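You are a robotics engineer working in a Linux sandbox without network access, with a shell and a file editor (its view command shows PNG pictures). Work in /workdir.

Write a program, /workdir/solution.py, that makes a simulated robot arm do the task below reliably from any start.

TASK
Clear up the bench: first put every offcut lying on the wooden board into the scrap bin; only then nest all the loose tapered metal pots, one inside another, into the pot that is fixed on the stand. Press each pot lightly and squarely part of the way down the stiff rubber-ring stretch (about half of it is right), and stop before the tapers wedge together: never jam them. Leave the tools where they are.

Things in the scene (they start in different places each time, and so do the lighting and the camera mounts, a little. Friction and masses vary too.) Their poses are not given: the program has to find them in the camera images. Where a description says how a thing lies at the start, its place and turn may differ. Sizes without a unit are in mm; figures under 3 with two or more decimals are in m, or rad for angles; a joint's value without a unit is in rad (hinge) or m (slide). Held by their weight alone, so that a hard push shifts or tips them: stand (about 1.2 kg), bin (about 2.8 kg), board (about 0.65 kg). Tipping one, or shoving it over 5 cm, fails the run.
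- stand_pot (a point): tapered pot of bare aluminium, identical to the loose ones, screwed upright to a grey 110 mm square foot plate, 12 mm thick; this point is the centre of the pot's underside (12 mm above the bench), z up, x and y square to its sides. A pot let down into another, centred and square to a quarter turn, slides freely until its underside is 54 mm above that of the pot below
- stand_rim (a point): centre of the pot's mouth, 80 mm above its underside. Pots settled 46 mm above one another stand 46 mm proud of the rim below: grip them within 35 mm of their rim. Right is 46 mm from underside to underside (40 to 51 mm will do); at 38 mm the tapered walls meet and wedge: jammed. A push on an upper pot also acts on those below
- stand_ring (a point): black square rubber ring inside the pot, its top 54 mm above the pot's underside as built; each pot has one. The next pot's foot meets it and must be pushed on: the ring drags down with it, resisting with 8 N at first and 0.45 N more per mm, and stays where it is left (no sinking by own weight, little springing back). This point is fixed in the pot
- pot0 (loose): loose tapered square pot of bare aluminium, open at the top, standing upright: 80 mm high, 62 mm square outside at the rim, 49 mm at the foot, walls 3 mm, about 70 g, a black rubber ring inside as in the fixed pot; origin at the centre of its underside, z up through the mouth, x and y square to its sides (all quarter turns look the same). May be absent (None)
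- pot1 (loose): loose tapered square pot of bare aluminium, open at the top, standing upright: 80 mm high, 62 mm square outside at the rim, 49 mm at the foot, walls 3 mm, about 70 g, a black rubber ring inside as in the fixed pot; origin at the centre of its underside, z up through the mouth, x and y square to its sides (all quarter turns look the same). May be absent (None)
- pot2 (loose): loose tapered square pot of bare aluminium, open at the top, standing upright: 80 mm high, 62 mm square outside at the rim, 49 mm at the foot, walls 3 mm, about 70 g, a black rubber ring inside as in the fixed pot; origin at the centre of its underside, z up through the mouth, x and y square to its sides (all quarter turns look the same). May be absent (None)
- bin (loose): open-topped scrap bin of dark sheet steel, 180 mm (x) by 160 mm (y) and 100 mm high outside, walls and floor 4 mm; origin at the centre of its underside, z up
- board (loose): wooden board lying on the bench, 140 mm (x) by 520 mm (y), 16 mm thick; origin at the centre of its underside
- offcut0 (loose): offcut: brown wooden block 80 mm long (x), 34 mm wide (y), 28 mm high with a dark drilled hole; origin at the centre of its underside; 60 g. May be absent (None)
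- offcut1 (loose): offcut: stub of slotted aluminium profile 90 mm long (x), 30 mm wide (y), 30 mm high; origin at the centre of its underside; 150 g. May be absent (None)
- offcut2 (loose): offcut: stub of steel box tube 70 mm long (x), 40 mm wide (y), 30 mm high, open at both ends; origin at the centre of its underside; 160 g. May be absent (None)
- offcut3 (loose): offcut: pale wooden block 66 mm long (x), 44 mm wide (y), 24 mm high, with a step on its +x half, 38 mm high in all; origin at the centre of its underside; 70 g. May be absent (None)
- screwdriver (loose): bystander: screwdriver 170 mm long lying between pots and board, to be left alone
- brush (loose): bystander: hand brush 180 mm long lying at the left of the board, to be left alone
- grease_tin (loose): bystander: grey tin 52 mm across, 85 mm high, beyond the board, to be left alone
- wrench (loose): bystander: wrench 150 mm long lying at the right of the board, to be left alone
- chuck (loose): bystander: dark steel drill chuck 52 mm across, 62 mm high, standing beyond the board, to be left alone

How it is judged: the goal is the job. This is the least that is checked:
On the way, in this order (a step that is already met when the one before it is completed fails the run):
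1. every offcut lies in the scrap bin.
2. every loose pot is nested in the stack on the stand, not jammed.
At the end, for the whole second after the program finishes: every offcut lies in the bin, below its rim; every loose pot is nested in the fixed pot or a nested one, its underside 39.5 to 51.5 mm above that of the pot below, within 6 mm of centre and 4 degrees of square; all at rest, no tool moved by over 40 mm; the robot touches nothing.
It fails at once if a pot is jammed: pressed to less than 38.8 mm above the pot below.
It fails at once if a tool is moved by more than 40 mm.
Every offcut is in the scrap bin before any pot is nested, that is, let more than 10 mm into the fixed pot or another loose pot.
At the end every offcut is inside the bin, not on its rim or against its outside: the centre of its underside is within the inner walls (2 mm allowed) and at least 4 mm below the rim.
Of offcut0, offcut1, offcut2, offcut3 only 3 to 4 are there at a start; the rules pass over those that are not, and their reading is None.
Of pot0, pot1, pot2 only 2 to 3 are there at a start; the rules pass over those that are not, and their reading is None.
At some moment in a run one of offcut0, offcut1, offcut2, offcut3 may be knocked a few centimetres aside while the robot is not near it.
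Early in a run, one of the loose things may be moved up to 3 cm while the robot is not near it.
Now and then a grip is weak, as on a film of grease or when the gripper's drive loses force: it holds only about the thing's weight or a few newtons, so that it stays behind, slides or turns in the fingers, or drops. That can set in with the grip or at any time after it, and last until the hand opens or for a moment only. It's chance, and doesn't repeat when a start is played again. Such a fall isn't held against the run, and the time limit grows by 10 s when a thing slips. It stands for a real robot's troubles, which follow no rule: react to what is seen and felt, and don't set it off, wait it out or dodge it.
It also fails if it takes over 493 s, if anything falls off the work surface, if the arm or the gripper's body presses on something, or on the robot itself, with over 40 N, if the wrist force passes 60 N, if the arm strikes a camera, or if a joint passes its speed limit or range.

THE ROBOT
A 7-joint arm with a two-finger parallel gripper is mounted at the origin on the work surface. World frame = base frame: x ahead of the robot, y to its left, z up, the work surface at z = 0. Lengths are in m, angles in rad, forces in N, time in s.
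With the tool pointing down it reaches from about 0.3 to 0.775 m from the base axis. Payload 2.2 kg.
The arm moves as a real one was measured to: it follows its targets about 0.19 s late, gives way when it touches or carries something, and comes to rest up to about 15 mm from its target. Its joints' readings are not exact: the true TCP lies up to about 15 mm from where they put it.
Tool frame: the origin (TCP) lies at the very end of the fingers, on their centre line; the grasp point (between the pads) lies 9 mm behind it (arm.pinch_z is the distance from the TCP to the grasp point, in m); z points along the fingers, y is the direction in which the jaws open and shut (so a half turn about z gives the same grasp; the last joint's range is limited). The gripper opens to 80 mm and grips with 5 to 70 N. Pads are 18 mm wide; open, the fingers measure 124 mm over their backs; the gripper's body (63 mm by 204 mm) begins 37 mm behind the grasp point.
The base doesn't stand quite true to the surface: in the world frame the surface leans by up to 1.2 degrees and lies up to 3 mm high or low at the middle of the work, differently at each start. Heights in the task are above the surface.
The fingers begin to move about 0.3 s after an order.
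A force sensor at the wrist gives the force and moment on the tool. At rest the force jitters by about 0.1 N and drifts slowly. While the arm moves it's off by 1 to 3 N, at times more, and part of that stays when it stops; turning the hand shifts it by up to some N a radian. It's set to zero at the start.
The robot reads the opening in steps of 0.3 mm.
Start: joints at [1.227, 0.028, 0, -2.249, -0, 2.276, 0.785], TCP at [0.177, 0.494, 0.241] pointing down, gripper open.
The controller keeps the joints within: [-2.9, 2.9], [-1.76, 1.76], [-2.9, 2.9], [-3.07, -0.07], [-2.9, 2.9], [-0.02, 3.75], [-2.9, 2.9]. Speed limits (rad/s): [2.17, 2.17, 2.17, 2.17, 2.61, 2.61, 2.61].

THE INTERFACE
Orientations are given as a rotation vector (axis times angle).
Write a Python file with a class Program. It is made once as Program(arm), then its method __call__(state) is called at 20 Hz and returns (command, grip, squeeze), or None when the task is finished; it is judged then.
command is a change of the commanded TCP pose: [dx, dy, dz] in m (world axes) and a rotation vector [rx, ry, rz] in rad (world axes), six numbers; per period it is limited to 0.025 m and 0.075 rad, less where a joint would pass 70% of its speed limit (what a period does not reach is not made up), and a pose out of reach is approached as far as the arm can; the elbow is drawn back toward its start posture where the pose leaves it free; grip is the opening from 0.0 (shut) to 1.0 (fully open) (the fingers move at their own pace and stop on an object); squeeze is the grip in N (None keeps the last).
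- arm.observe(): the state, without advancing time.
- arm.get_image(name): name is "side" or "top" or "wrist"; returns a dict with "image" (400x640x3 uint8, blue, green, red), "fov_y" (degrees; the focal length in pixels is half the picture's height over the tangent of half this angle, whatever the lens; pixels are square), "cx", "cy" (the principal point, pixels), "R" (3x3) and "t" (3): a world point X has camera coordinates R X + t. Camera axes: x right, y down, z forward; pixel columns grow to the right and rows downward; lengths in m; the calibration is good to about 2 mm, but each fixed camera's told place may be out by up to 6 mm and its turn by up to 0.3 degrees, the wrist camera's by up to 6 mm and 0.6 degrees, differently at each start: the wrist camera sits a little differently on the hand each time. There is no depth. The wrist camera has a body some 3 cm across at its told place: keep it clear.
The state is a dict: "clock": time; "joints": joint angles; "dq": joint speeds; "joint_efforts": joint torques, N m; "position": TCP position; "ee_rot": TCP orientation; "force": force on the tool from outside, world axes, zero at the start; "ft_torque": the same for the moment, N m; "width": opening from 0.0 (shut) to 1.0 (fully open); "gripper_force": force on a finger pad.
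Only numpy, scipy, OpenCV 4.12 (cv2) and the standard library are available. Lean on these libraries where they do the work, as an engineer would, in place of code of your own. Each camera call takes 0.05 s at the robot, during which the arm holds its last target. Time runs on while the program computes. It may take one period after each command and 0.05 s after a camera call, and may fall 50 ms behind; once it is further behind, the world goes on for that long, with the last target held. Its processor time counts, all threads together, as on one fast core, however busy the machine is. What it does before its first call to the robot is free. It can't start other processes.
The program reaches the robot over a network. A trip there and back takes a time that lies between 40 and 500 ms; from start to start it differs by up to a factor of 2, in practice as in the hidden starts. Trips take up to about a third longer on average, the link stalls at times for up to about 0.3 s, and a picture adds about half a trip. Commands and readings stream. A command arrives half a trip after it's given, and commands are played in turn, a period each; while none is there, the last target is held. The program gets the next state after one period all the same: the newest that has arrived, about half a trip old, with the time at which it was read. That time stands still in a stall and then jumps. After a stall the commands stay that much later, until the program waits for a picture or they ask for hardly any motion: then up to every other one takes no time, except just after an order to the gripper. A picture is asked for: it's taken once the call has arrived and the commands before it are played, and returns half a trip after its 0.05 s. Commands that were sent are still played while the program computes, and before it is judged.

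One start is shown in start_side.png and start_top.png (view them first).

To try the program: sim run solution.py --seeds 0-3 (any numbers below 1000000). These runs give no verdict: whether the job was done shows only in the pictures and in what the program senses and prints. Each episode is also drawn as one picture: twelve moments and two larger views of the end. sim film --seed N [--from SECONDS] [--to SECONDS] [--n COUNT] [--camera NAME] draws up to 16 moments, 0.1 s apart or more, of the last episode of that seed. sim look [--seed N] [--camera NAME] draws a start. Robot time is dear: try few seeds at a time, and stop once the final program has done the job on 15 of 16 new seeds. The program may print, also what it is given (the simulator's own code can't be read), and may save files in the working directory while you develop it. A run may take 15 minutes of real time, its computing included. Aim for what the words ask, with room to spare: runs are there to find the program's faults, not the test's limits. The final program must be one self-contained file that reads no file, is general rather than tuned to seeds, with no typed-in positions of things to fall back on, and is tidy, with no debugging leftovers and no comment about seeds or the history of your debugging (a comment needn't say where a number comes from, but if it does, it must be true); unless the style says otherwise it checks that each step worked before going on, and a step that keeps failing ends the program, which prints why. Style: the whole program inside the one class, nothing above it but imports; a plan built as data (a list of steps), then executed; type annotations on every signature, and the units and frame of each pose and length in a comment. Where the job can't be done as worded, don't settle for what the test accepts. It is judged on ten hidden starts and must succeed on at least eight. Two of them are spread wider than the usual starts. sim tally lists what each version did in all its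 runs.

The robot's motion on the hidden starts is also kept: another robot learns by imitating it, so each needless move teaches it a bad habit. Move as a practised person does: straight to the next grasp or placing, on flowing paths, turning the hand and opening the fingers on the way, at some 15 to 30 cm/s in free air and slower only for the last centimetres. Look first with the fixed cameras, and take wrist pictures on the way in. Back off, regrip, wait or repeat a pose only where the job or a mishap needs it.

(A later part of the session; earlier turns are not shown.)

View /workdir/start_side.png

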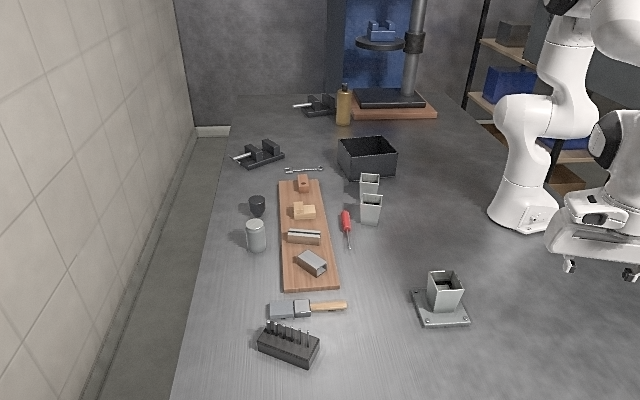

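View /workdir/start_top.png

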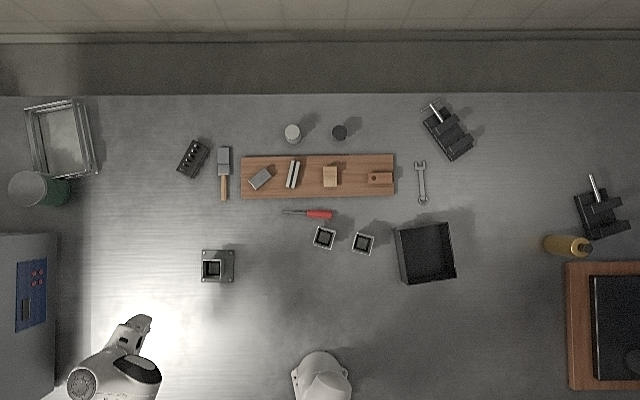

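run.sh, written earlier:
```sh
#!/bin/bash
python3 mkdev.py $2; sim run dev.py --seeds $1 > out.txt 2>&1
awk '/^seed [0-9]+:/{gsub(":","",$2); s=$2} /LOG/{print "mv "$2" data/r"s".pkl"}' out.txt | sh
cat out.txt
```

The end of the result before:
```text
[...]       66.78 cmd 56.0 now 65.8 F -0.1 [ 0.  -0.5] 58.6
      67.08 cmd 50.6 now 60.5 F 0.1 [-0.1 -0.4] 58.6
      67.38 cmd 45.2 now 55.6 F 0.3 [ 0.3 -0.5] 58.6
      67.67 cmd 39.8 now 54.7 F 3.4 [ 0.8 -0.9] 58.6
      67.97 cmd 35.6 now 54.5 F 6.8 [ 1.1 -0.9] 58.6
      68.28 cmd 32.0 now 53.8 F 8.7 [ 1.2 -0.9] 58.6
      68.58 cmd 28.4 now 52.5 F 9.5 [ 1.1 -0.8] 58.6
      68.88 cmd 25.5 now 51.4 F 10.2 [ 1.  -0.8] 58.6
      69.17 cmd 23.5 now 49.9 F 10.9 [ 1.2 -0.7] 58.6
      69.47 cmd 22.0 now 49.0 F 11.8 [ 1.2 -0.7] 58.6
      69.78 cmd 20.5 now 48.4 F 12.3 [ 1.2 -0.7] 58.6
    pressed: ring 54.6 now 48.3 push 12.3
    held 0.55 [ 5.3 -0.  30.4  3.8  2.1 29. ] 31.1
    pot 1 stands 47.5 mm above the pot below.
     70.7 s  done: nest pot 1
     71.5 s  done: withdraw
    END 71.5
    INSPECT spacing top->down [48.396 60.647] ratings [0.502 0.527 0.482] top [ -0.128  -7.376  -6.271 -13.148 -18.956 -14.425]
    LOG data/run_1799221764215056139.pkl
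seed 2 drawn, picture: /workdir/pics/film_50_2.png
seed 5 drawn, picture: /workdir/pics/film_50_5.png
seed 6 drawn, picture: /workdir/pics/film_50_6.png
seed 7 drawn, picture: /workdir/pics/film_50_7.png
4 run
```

```bash
cd /workdir && cat -n solution.py | sed -n 1,420p
```

```bash
cd /workdir && cat -n solution.py | sed -n 420,900p
```

```bash
cd /workdir && cat mkdev.py run.sh show.py lg.py t7.py; ls; sim tally
```

```text
     1	"""Bin the offcuts, then nest the loose pots into the pot on the stand."""
     2	from __future__ import annotations
     3	
     4	from collections import deque
     5	from dataclasses import dataclass
     6	from typing import Any, Callable, Iterator
     7	
     8	import cv2
     9	import numpy as np
    10	from scipy.optimize import least_squares
    11	from scipy.spatial.transform import Rotation
    12	
    13	
    14	class Program:
    15	    """Surveys the bench, builds a plan (a list of steps) and executes it, checking each step.
    16	
    17	    Lengths are in m, angles in rad, forces in N, times in s. A pose is [x, y, z, yaw, tilt_x, tilt_y]: a yaw
    18	    about z, then a tilt given as a rotation vector about x and y. Poses are in one of three frames:
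    19	      world: the base frame as the fixed cameras see it;
    20	      arm:   the base frame as the joint readings and the wrist camera see it (a centimetre or two from world);
    21	      hand:  at the TCP, x toward the wrist camera, y along the jaws' travel, z up the fingers toward the wrist.
    22	    The pose of the hand is that of the hand frame, in the arm frame unless said otherwise.
    23	    """
    24	
    25	    PERIOD = 0.05          # s between commands
    26	    LAG = 0.19             # s by which the arm follows its target
    27	    CRUISE = 0.28          # m/s in free air
    28	    CREEP = 0.018          # m/s into the stack
    29	    ACCELERATION = 0.9     # m/s^2
    30	    JAWS = 0.08            # m between the pads when fully open
    31	    SQUEEZE = 50.0         # N
    32	    ATTEMPTS = 5           # tries of one step before giving up
    33	    POT_HEIGHT = 0.08      # m, underside to rim
    34	    RING_MEETS = 0.054     # m, rim above the rim below when a pot's foot meets the ring
    35	    SEATED = 0.0465        # m, rim above the rim below that the press aims for
    36	    HOLE = 0.022           # m from the drilled block's centre to its hole, along its x
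    37	    PUSH_LIMIT = 17.0      # N on the wrist at which a press stops in any case
    38	    POT_GRIP = 0.024       # m, a held pot's rim above the TCP
    39	    METRIC = np.array([1, 1, 1, 0.19, 0.19, 0.19])   # m of path that a unit of each pose coordinate counts as
    40	
    41	    class Mishap(Exception):
    42	        """A step did not work; the message says why."""
    43	
    44	    @dataclass
    45	    class Shape:
    46	        """Wire model of a thing; lengths in m, in the thing's own frame."""
    47	        size: tuple[float, float, float]   # extent along x, y, z
    48	        turn: float                        # smallest yaw, rad, after which it looks the same
    49	        edges: np.ndarray                  # (n, 2, 3) end points
    50	        sign: np.ndarray                   # (n,) the edge's left side is: 1 brighter, -1 darker, 2 warmer, 0 either
    51	        faces: np.ndarray                  # (n, 2, 3) outward normals of the faces that meet at the edge
    52	
    53	    @dataclass(eq=False)
    54	    class Thing:
    55	        """Something on the bench."""
    56	        name: str
    57	        shape: Program.Shape
    58	        pose: np.ndarray                   # world frame
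    59	        rating: float = 0.0                # how well the top camera showed it, 0 to 1
    60	        astray: bool = False               # it fell or was not found at its pose, and must be searched for
    61	
    62	    @dataclass
    63	    class Step:
    64	        """One entry of the plan."""
    65	        title: str
    66	        action: Callable[..., Iterator[np.ndarray]]
    67	        things: tuple[Program.Thing, ...] = ()
    68	
    69	    class View:
    70	        """One picture, with its camera placed in the frame in which things are sought."""
    71	
    72	        def __init__(self, shot: dict[str, Any], to_camera: np.ndarray) -> None:
    73	            """to_camera: 4x4 transform, m, from that frame to the camera's."""
    74	            image = shot["image"].astype(np.float32)
    75	            focal = image.shape[0] / 2 / np.tan(np.radians(shot["fov_y"]) / 2)
    76	            self.lens = np.array([[focal, 0, shot["cx"]], [0, focal, shot["cy"]], [0, 0, 1]])
    77	            blue, _, red = cv2.split(image)
    78	            self.tone = cv2.merge([np.log(cv2.cvtColor(image, cv2.COLOR_BGR2GRAY) + 20),
    79	                                   2 * (red - blue) / (red + blue + 40)])       # brightness, warmth
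    80	            self.slopes: dict[float, np.ndarray] = {}
    81	            self.unhidden: np.ndarray | None = None                      # 0 where the picture tells nothing, else 1
    82	            self.place(to_camera)
    83	
    84	        def place(self, to_camera: np.ndarray) -> None:
    85	            """Express the camera in another frame; to_camera as above."""
    86	            self.to_camera = to_camera
    87	            self.matrix = self.lens @ to_camera[:3]
    88	            self.eye = np.linalg.inv(to_camera)[:3, 3]
    89	
    90	        def project(self, points: np.ndarray) -> np.ndarray:
    91	            """Pixels (..., 2) of points (..., 3), m, in the view's frame."""
    92	            matrix = self.matrix.astype(points.dtype)
    93	            image = matrix[:, :3] @ points.reshape(-1, 3).T + matrix[:, 3:]
    94	            return (image[:2] / np.maximum(image[2], 1e-3)).T.reshape(*points.shape[:-1], 2)
    95	
    96	        def slope(self, blur: float) -> np.ndarray:
    97	            """Gradients of the tone at a blur in pixels, scaled to read as the height of a step."""
    98	            if blur not in self.slopes:
    99	                soft = cv2.GaussianBlur(self.tone, (0, 0), blur)
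   100	                scale = 2.5 * np.hypot(blur, 0.9) / 8
   101	                self.slopes[blur] = cv2.merge([cv2.Sobel(soft, -1, 1, 0, scale=scale),
   102	                                               cv2.Sobel(soft, -1, 0, 1, scale=scale)])
   103	            return self.slopes[blur]
   104	
   105	        @staticmethod
   106	        def sample(layer: np.ndarray, pixels: np.ndarray) -> np.ndarray:
   107	            """Values (n, ..., channels) of a layer at pixels (n, ..., 2); zero outside the picture."""
   108	            grid = np.ascontiguousarray(pixels.reshape(len(pixels), -1, 2), np.float32)
   109	            parts = [cv2.remap(layer, grid[i:i + 30000], None, cv2.INTER_LINEAR) for i in range(0, len(grid), 30000)]
   110	            return np.concatenate(parts).reshape(*pixels.shape[:-1], -1)
   111	
   112	    # ------------------------------------------------------------------ the plan and its execution
   113	
   114	    def __init__(self, arm: Any) -> None:
   115	        cv2.setNumThreads(1)
   116	        self.arm = arm
   117	        self.build_shapes()
   118	        self.state: dict[str, Any] = arm.observe()
   119	        self.aim = self.hand()                     # hand pose that is wanted now
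   120	        self.trim = np.zeros(6)                    # added to the aim to cancel the arm's sag and sticking
   121	        self.sent = deque([(-np.inf, self.aim.copy())], maxlen=60)      # (time, hand pose) of the latest commands
   122	        self.forces = deque([np.zeros(3)], maxlen=8)                    # latest wrist forces, world axes
   123	        self.rise = 0.0                            # m that the next journey must go straight up at first
   124	        self.carried: Program.Thing | None = None  # what the fingers hold
   125	        self.last_held = self.aim.copy()           # hand pose at which they last pressed on it
   126	        self.load: np.ndarray | None = None        # box around what is carried: half x, half y, underside z; hand frame
   127	        self.opening = self.JAWS                   # m between the pads that is ordered
   128	        self.trip = 0.7                            # s there and back over the network
   129	        self.mount = np.eye(4)                     # hand frame to wrist camera, m
   130	        self.remount = np.eye(4)                   # wrist camera as told to wrist camera as calibrated, m
   131	        self.shift = np.zeros(6)                   # arm frame minus world frame at the latest sighting
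   132	        self.offcuts: list[Program.Thing] = []     # not yet in the bin
   133	        self.pots: list[Program.Thing] = []        # not yet nested
   134	        self.binned: list[Program.Thing] = []
   135	        self.bin_sighted: np.ndarray | None = None  # pose of the bin, arm frame
   136	        self.seat: np.ndarray | None = None        # pose of the stack's mouth, arm frame, once sighted
   137	        self.in_stack: Program.Thing | None = None  # a pot that stands in the stack but is not pressed home
   138	        self.plan = [self.Step("survey the bench", self.survey)]
   139	        self.commands = self.execute()
   140	
   141	    def __call__(self, state: dict[str, Any]) -> tuple[np.ndarray, float, float] | None:
   142	        self.state = state
   143	        self.forces.append(np.array(state["force"]))
   144	        command = next(self.commands, None)
   145	        return None if command is None else (command, self.opening / self.JAWS, self.SQUEEZE)
   146	
   147	    def execute(self) -> Iterator[np.ndarray]:
   148	        """Run the plan, trying each step again after a mishap; a step may put new steps into the plan."""
   149	        while self.plan:
   150	            step = self.plan.pop(0)
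   151	            for _ in range(self.ATTEMPTS):
   152	                try:
   153	                    yield from step.action(*step.things)
   154	                    print(f"{self.state['clock']:5.1f} s  done: {step.title}")
   155	                    break
   156	                except self.Mishap as mishap:
   157	                    reason = str(mishap)
   158	                    print(f"{self.state['clock']:5.1f} s  {step.title}: {reason}")
   159	            else:
   160	                print(f"Giving up: '{step.title}' failed {self.ATTEMPTS} times, last because {reason}.")
   161	                return
   162	
   163	    def offcut_steps(self) -> list[Program.Step]:
   164	        """Steps that clear the known offcuts, starting with the one nearest to the hand."""
   165	        order = sorted(self.offcuts, key=lambda thing: np.linalg.norm(thing.pose[:2] - self.aim[:2]))
   166	        return ([self.Step(f"bin the {thing.name}", self.bin_offcut, (thing,)) for thing in order]
   167	                + [self.Step("check that the board is clear", self.check_board)])
   168	
   169	    def pot_steps(self) -> list[Program.Step]:
   170	        """Steps that nest the known pots; those near the stand go first, while the stack is low."""
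   171	        order = sorted(self.pots, key=lambda thing: np.linalg.norm(thing.pose[:2] - self.stack.pose[:2]))
   172	        return ([self.Step(f"nest {thing.name}", self.nest_pot, (thing,)) for thing in order]
   173	                + [self.Step("withdraw", self.withdraw)])
   174	
   175	    # ------------------------------------------------------------------ steps
   176	
   177	    def survey(self) -> Iterator[np.ndarray]:
   178	        """Find everything with the fixed cameras, calibrate the wrist camera, and plan the offcuts."""
   179	        top, side = self.picture("top"), self.picture("side")
   180	        self.board = self.find_board(top)
   181	        self.bin = self.find_bin(top, side)
   182	        self.tools = self.find_tools(top, side)
   183	        self.stack, self.pots = self.find_pots(top, side)
   184	        self.offcuts = self.find_offcuts(top, side, list(self.offcut_shapes))
   185	        self.first_top = top
   186	        self.calibrate_wrist()
   187	        print(f"Found {len(self.pots)} loose pots and the {', '.join(thing.name for thing in self.offcuts)}.")
   188	        self.plan = self.offcut_steps()
   189	        yield from ()
   190	
   191	    def bin_offcut(self, offcut: Program.Thing) -> Iterator[np.ndarray]:
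   192	        """Pick an offcut and let it go low inside the bin."""
   193	        if offcut.astray:
   194	            yield from self.search(offcut)
   195	        if not self.over(self.bin, offcut.pose, -0.01):
   196	            if self.carried is None:
   197	                opening = min(offcut.shape.size[1] + 0.03, self.JAWS)
   198	                yield from self.fetch(offcut, opening, self.offcut_grasps, lambda yaw: self.drop_pose(yaw)[3])
   199	                self.watch_bin()
   200	            self.load = np.array([0.048, 0.024, -0.03])                  # room for it to tip in the fingers
   201	            if self.bin_sighted is None:
   202	                above = self.drop_pose(self.aim[3])
   203	                above[:3] = self.bin.pose[:3] + self.shift[:3] + [0, 0, 0.19]
   204	                yield from self.travel(above)
   205	                self.bin_sighted = self.sight_bin()
   206	            yield from self.travel(self.drop_pose(self.aim[3]), slow=0.015)
   207	            self.let_go(self.state["width"] * self.JAWS + 0.008, 0.02)
   208	            yield from self.hold(0.3 if len(self.offcuts) > 1 else 0.05)  # the last one's wait is the board's check
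   209	        self.offcuts.remove(offcut)
   210	        self.binned.append(offcut)
   211	
   212	    def check_board(self) -> Iterator[np.ndarray]:
   213	        """Make sure that no offcut is left on the board, see whether a pot has been moved, and plan what is next."""
   214	        top = self.picture("top")
   215	        done = [offcut.name for offcut in self.binned]
   216	        self.offcuts = self.find_offcuts(top, None, [name for name in self.offcut_shapes if name not in done])
   217	        for thing in [self.stack, *self.pots]:
   218	            rating, pose = self.seek(self.rater(top, self.pot_from_top), thing.pose, (0.04, 0.04, 0, 0.8),
   219	                                     (0.004, 0.004, 0, 0.2), (1.0, 0.7, 0.5))
   220	            print("refresh", thing.name, round(rating, 2), round(thing.rating, 2), ((pose - thing.pose) * 1000).round())
   221	            if rating > max(0.42, 0.7 * thing.rating):
   222	                thing.pose = pose
   223	        self.plan = self.offcut_steps() if self.offcuts else self.pot_steps()
   224	        yield from ()
   225	
   226	    def nest_pot(self, pot: Program.Thing) -> Iterator[np.ndarray]:
   227	        """Pick a pot, let it down into the stack and press it half-way down the ring."""
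   228	        if pot.astray:
   229	            yield from self.search(pot)
   230	        if self.carried is None:
   231	            yield from self.fetch(pot, self.JAWS, self.pot_grasps, lambda yaw: self.seat_yaw(pot, yaw))
   232	            yield from self.hold(0.45)
   233	            self.load, self.rise = np.array([0.033, 0.033, self.POT_GRIP - self.POT_HEIGHT]), 0.01
   234	        if pot is self.in_stack:
   235	            held = self.sight_held(self.picture("wrist"), self.mouth, self.gripped_pose())
   236	        else:
   237	            held = yield from self.bring_over_stack(pot)
   238	            yield from self.line_up(held)
   239	        ring = yield from self.press(held)
   240	        held[2] = self.gripped_pose()[2]
   241	        self.let_go(self.JAWS, held[2] + 0.008)
   242	        yield self.command(0.0)
   243	        view = self.picture("wrist")                                     # taken before the fingers begin to open
   244	        hand = np.linalg.inv(view.to_camera) @ self.mount
   245	        mouth = self.pose_of(hand @ self.frame(self.sight_held(view, self.mouth, held)), self.seat[3])
   246	        mouth[4:] = self.seat[4:]
   247	        proud = mouth[2] - self.seat[2] + self.RING_MEETS - ring
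   248	        pot.pose, self.in_stack = np.r_[mouth[:4], 0, 0] - self.shift, pot
   249	        yield from self.hold(max(0.25 - 1.5 * self.trip + 0.2, 0))
   250	        if proud > self.SEATED + 0.003:
   251	            raise self.Mishap(f"it still stands {proud * 1000:.1f} mm proud")
   252	        print(f"{pot.name} stands {proud * 1000:.1f} mm above the pot below.")
   253	        self.pots.remove(pot)
   254	        self.seat, self.stack.pose, self.in_stack = mouth, pot.pose, None
   255	
   256	    def withdraw(self) -> Iterator[np.ndarray]:
   257	        """Lift the hand clear of the stack."""
   258	        yield from self.follow(self.raised(self.aim, 0.08))
   259	        yield from self.hold(0.2)
   260	
   261	    # ------------------------------------------------------------------ grasping
   262	
   263	    def offcut_grasps(self, offcut: Program.Thing) -> list[tuple[float, np.ndarray]]:
   264	        """(penalty, hand pose in the offcut's frame): across its middle, or shifted, higher or leaning to keep clear."""
   265	        height = offcut.shape.size[2]
   266	        return [(25 * abs(x) + 60 * extra + 6 * abs(roll) + 3 * abs(pitch),
   267	                 np.array([x, 0, 0.009 + extra + 0.025 * abs(roll), yaw, roll, pitch]))
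   268	                for yaw in (0, np.pi) for x in (0, -0.014, 0.014) for extra in (0, min(height - 0.021, 0.007))
   269	                for roll, pitch in ((0, 0), (0.12, 0), (-0.12, 0), (0.24, 0), (-0.24, 0), (0, 0.3), (0, -0.3))]
   270	
   271	    def pot_grasps(self, pot: Program.Thing) -> list[tuple[float, np.ndarray]]:
   272	        """(penalty, hand pose in the pot's frame): across two opposite walls, a little below the rim."""
   273	        return [(100 * higher, np.array([0, 0, higher - self.POT_GRIP, quarter * np.pi / 2, 0, 0]))
   274	                for quarter in range(1 if pot is self.in_stack else 4) for higher in (0, 0.006)]
   275	
   276	    def wrist_turns(self, pose: np.ndarray) -> bool:
   277	        """Whether the last joint, with some range in hand, allows a hand pose's yaw."""
   278	        return abs(np.pi / 4 + np.arctan2(pose[1], pose[0]) - pose[3]) < 2.65
   279	
   280	    def choose_grasp(self, thing: Program.Thing, opening: float, grasps: Callable[[Program.Thing], list],
   281	                     next_yaw: Callable[[float], float]) -> np.ndarray:
   282	        """The grasp (hand pose, world frame) that keeps clear of the neighbours and needs the least turning."""
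   283	        options = []
   284	        for penalty, grasp in grasps(thing):
   285	            pose = self.pose_of(self.frame(thing.pose) @ self.frame(grasp), np.pi / 4 + np.arctan2(thing.pose[1], thing.pose[0]))
   286	            if self.wrist_turns(pose):
   287	                options.append((penalty + 0.4 * (abs(pose[3] - self.aim[3]) + abs(next_yaw(pose[3]) - pose[3])), pose))
   288	        costs, poses = map(np.array, zip(*options))
   289	        room = self.clearance(poses, self.obstacles(thing), opening)
   290	        return poses[np.argmin(costs + 250 * np.maximum(0.012 - room, 0))]
   291	
   292	    def fetch(self, thing: Program.Thing, opening: float, grasps: Callable[[Program.Thing], list],
   293	              next_yaw: Callable[[float], float]) -> Iterator[np.ndarray]:
   294	        """Go over a thing with the fingers `opening`, m, apart, sight it, come down, and order the grip."""
   295	        hover = self.choose_grasp(thing, opening, grasps, next_yaw) + self.shift
   296	        hover[2] = thing.pose[2] + self.shift[2] + thing.shape.size[2] + (0.05 if thing in self.pots else 0.07)
   297	        yield from self.travel(hover, opening=opening)
   298	        pose = self.sight(thing)
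   299	        grasp = self.choose_grasp(thing, opening, grasps, next_yaw) + self.shift
   300	        top = pose[2] + thing.shape.size[2]
   301	        above = self.raised(grasp, top + 0.035 - grasp[2])
   302	        if np.linalg.norm((above - self.aim)[[0, 1, 3]] * self.METRIC[[0, 1, 3]]) > 0.05:    # it has been moved
   303	            yield from self.travel(above)
   304	        yield from self.follow(self.rounded([self.aim, above, grasp], 0.04), slow=top + 0.012 - grasp[2])
   305	        self.opening, self.carried, self.last_held = 0.0, thing, grasp
   306	        yield self.command(0.0)
   307	
   308	    def let_go(self, opening: float, rise: float) -> None:
   309	        """Order the fingers to open to `opening`, m; the hand is then to leave straight up for `rise`, m."""
   310	        self.opening, self.rise, self.load, self.carried = min(opening, self.JAWS), rise, None, None
   311	
   312	    def watch_grip(self) -> None:
   313	        """Raise a mishap when the fingers have closed on nothing, noting where the thing should be looked for."""
   314	        thing = self.carried
   315	        if thing is None:
   316	            return
   317	        if self.state["width"] * self.JAWS > thing.shape.size[1] - 0.012:
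   318	            if self.state["gripper_force"] > 0.2:
   319	                self.last_held = self.hand()
   320	            return
   321	        place = self.last_held[:2] - self.shift[:2]
   322	        if np.linalg.norm(place - thing.pose[:2]) > 0.025:
   323	            thing.pose, thing.astray = np.r_[place, thing.pose[2:]], True
   324	        self.let_go(self.state["width"] * self.JAWS, 0.0)
   325	        raise self.Mishap("it slipped out of the fingers")
   326	
   327	    def search(self, thing: Program.Thing) -> Iterator[np.ndarray]:
   328	        """Look for a thing that is astray from above its last known place, and note how it lies."""
   329	        is_pot = thing in self.pots
   330	        shapes = [self.pot] if is_pot else [self.offcut_shapes[thing.name], *self.tumbled_shapes[thing.name]]
   331	        yield from self.travel(np.r_[thing.pose[:2] + self.shift[:2], 0.3, self.aim[3], 0, 0], opening=self.JAWS)
   332	        view = self.picture("wrist")
   333	        places = self.lattice(thing.pose + self.shift, (0.14, 0.14), (0.005, 0.005))
   334	        found = []
   335	        for shape in shapes:
   336	            rate = self.rater(view, self.mouth_and_ring) if is_pot else self.offcut_rater(view, thing.name, shape)
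   337	            before = self.rater(self.first_top, self.pot_from_top) if is_pot else self.offcut_rater(self.first_top, thing.name, shape)
   338	            poses = self.spread(places, self.shift[2] + 0.008 + self.POT_HEIGHT * is_pot, shape.turn, 0.2)
   339	            for rating, pose in self.peaks(rate, poses, (0.005, 0.005, 0.012, 0.2), (2.5, 1.5, 1.0, 0.7), 5, 0.04):
   340	                pose = pose - self.shift
   341	                known = any(self.over(other, pose, 0.005) for other in [self.stack, *self.pots, *self.offcuts] if other is not thing)
   342	                old = not self.over(self.board, pose, 0) and not is_pot and self.seek(before, pose, (0.012, 0.012, 0, 0), (0.004, 0.004, 0, 0.1), (1.0, 0.7))[0] > 0.5
   343	                print("  cand", shape.size, round(rating, 2), pose.round(3), known, old)
   344	                if not known and not old and not self.over(self.bin, pose, 0):
   345	                    found.append((rating, pose, shape))
   346	        rating, pose, shape = max(found, key=lambda entry: entry[0], default=(0.0, None, None))
   347	        if rating > 0.42:
   348	            thing.pose, thing.shape, thing.astray = pose, shape, False
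   349	        elif not is_pot and self.over(self.bin, thing.pose, 0.05):       # it is nowhere around the bin, so it fell in
   350	            thing.pose, thing.astray = self.bin.pose.copy(), False
   351	        else:
   352	            raise self.Mishap("it is not to be found")
   353	
   354	    # ------------------------------------------------------------------ the bin
   355	
   356	    def drop_pose(self, yaw: float) -> np.ndarray:
   357	        """Hand pose for letting go: lengthwise along the bin's y, in two rows by turns, turned least from `yaw`."""
   358	        pose = self.bin.pose + self.shift if self.bin_sighted is None else self.bin_sighted
   359	        place = self.put(pose, np.array([0.024 * (-1) ** len(self.binned), 0, 0.068]))
   360	        options = [np.r_[place, self.nearest(pose[3] + np.pi / 2, yaw, np.pi) + turn, 0, 0] for turn in (0, np.pi, -np.pi)]
   361	        return next(option for option in options if self.wrist_turns(option))
   362	
   363	    def watch_bin(self) -> None:
   364	        """While the fingers close: if the top camera no longer shows the bin where it was, it must be sighted anew."""
   365	        rate = self.rater(self.picture("top"), self.bin_shape)
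   366	        rating, pose = self.seek(rate, self.bin.pose, (0.04, 0.04, 0, 0.2), (0.005, 0.005, 0, 0.05), (1.0, 0.7))
   367	        if rating < 0.6 * self.bin.rating:
   368	            self.bin_sighted = None
   369	        elif np.linalg.norm(pose[:2] - self.bin.pose[:2]) > 0.005:
   370	            self.bin.pose, self.bin_sighted = pose, None
   371	
   372	    def sight_bin(self) -> np.ndarray:
   373	        """The bin's pose, arm frame, from the wrist camera."""
   374	        view = self.picture("wrist")
   375	        rating, pose = self.seek(self.rater(view, self.bin_rim), self.bin.pose + self.shift, (0.03, 0.03, 0.016, 0.06),
   376	                                 (0.003, 0.003, 0.008, 0.06), (2.5, 1.5, 0.7))
   377	        print("binsight", round(rating, 2), pose - self.bin.pose)
   378	        return pose
   379	
   380	    # ------------------------------------------------------------------ the stack
   381	
   382	    def seat_yaw(self, pot: Program.Thing, yaw: float) -> float:
   383	        """Yaw, rad, of the hand at the stack, coming from `yaw`: square to it, and the same for every pot."""
   384	        if self.seat is not None:
   385	            return float(self.seat[3])
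   386	        heading = np.arctan2(*(self.stack.pose[:2] - pot.pose[:2])[::-1])
   387	        square = self.nearest(self.stack.pose[3], yaw, np.pi / 2)
   388	        options = [square + quarters * np.pi / 2 for quarters in range(-3, 4)]
   389	        return min((option for option in options if self.wrist_turns(np.r_[self.stack.pose[:3], option])),
   390	                   key=lambda option: 0.6 * abs(option - yaw) - np.cos(option - heading))
   391	
   392	    def hand_over(self, seat: np.ndarray, held: np.ndarray, proud: float) -> np.ndarray:
   393	        """Hand pose that puts the held pot (hand frame) squarely `proud`, m, above the mouth `seat` (arm frame)."""
   394	        lift = self.frame(self.raised(np.zeros(6), proud))
   395	        return self.pose_of(self.frame(seat) @ lift @ np.linalg.inv(self.frame(held)), seat[3])
   396	
   397	    def in_seat(self, hand: np.ndarray, held: np.ndarray, depth: float = 0.0) -> np.ndarray:
   398	        """For a hand pose: the point `depth`, m, below the held pot's mouth, m, in the frame of the stack's mouth."""
   399	        return (np.linalg.inv(self.frame(self.seat)) @ self.frame(hand) @ self.frame(held) @ [0, 0, -depth, 1])[:3]
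   400	
   401	    def bring_over_stack(self, pot: Program.Thing) -> Iterator[np.ndarray]:
   402	        """Carry the pot to just above the stack and sight both in one picture. Returns the pot's pose, hand frame."""
   403	        if self.seat is None:                      # known only roughly: stop short of it, so that more of it shows
   404	            guess = np.r_[self.stack.pose[:3] + self.shift[:3], self.seat_yaw(pot, self.aim[3]), 0, 0]
   405	            short, gap, reach = (0.045, 0.045, 0.036) if self.stack.astray else (0.02, 0.028, 0.018)
   406	        else:
   407	            guess, short, gap, reach = self.seat, 0.0, 0.02, 0.006
   408	        look = self.hand_over(guess, self.raised(np.zeros(6), self.POT_GRIP), self.POT_HEIGHT + gap)
   409	        look[:2] -= short * np.array([np.cos(guess[3]), np.sin(guess[3])])
   410	        yield from self.travel(look, slow=0.01)
   411	        view = self.picture("wrist")
   412	        to_camera = view.to_camera
   413	        held = self.sight_held(view, self.pot, self.gripped_pose())
   414	        silhouette = cv2.convexHull(view.project(self.put(held, self.pot_corners)).astype(np.int32))
   415	        view.unhidden = cv2.erode(cv2.fillConvexPoly(view.unhidden, silhouette, 0.0), np.ones((7, 7)))
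   416	        view.place(to_camera)
   417	        rating, seat = self.sight_mouth(view, guess, (reach, reach, min(reach, 0.012), 0.08))
   418	        print("seat", round(rating, 2), ((seat - guess) * 1000).round(1))
   419	        self.seat, self.stack.astray = (seat, False) if rating > 0.4 else (None, True)
   420	        if self.seat is None:
```

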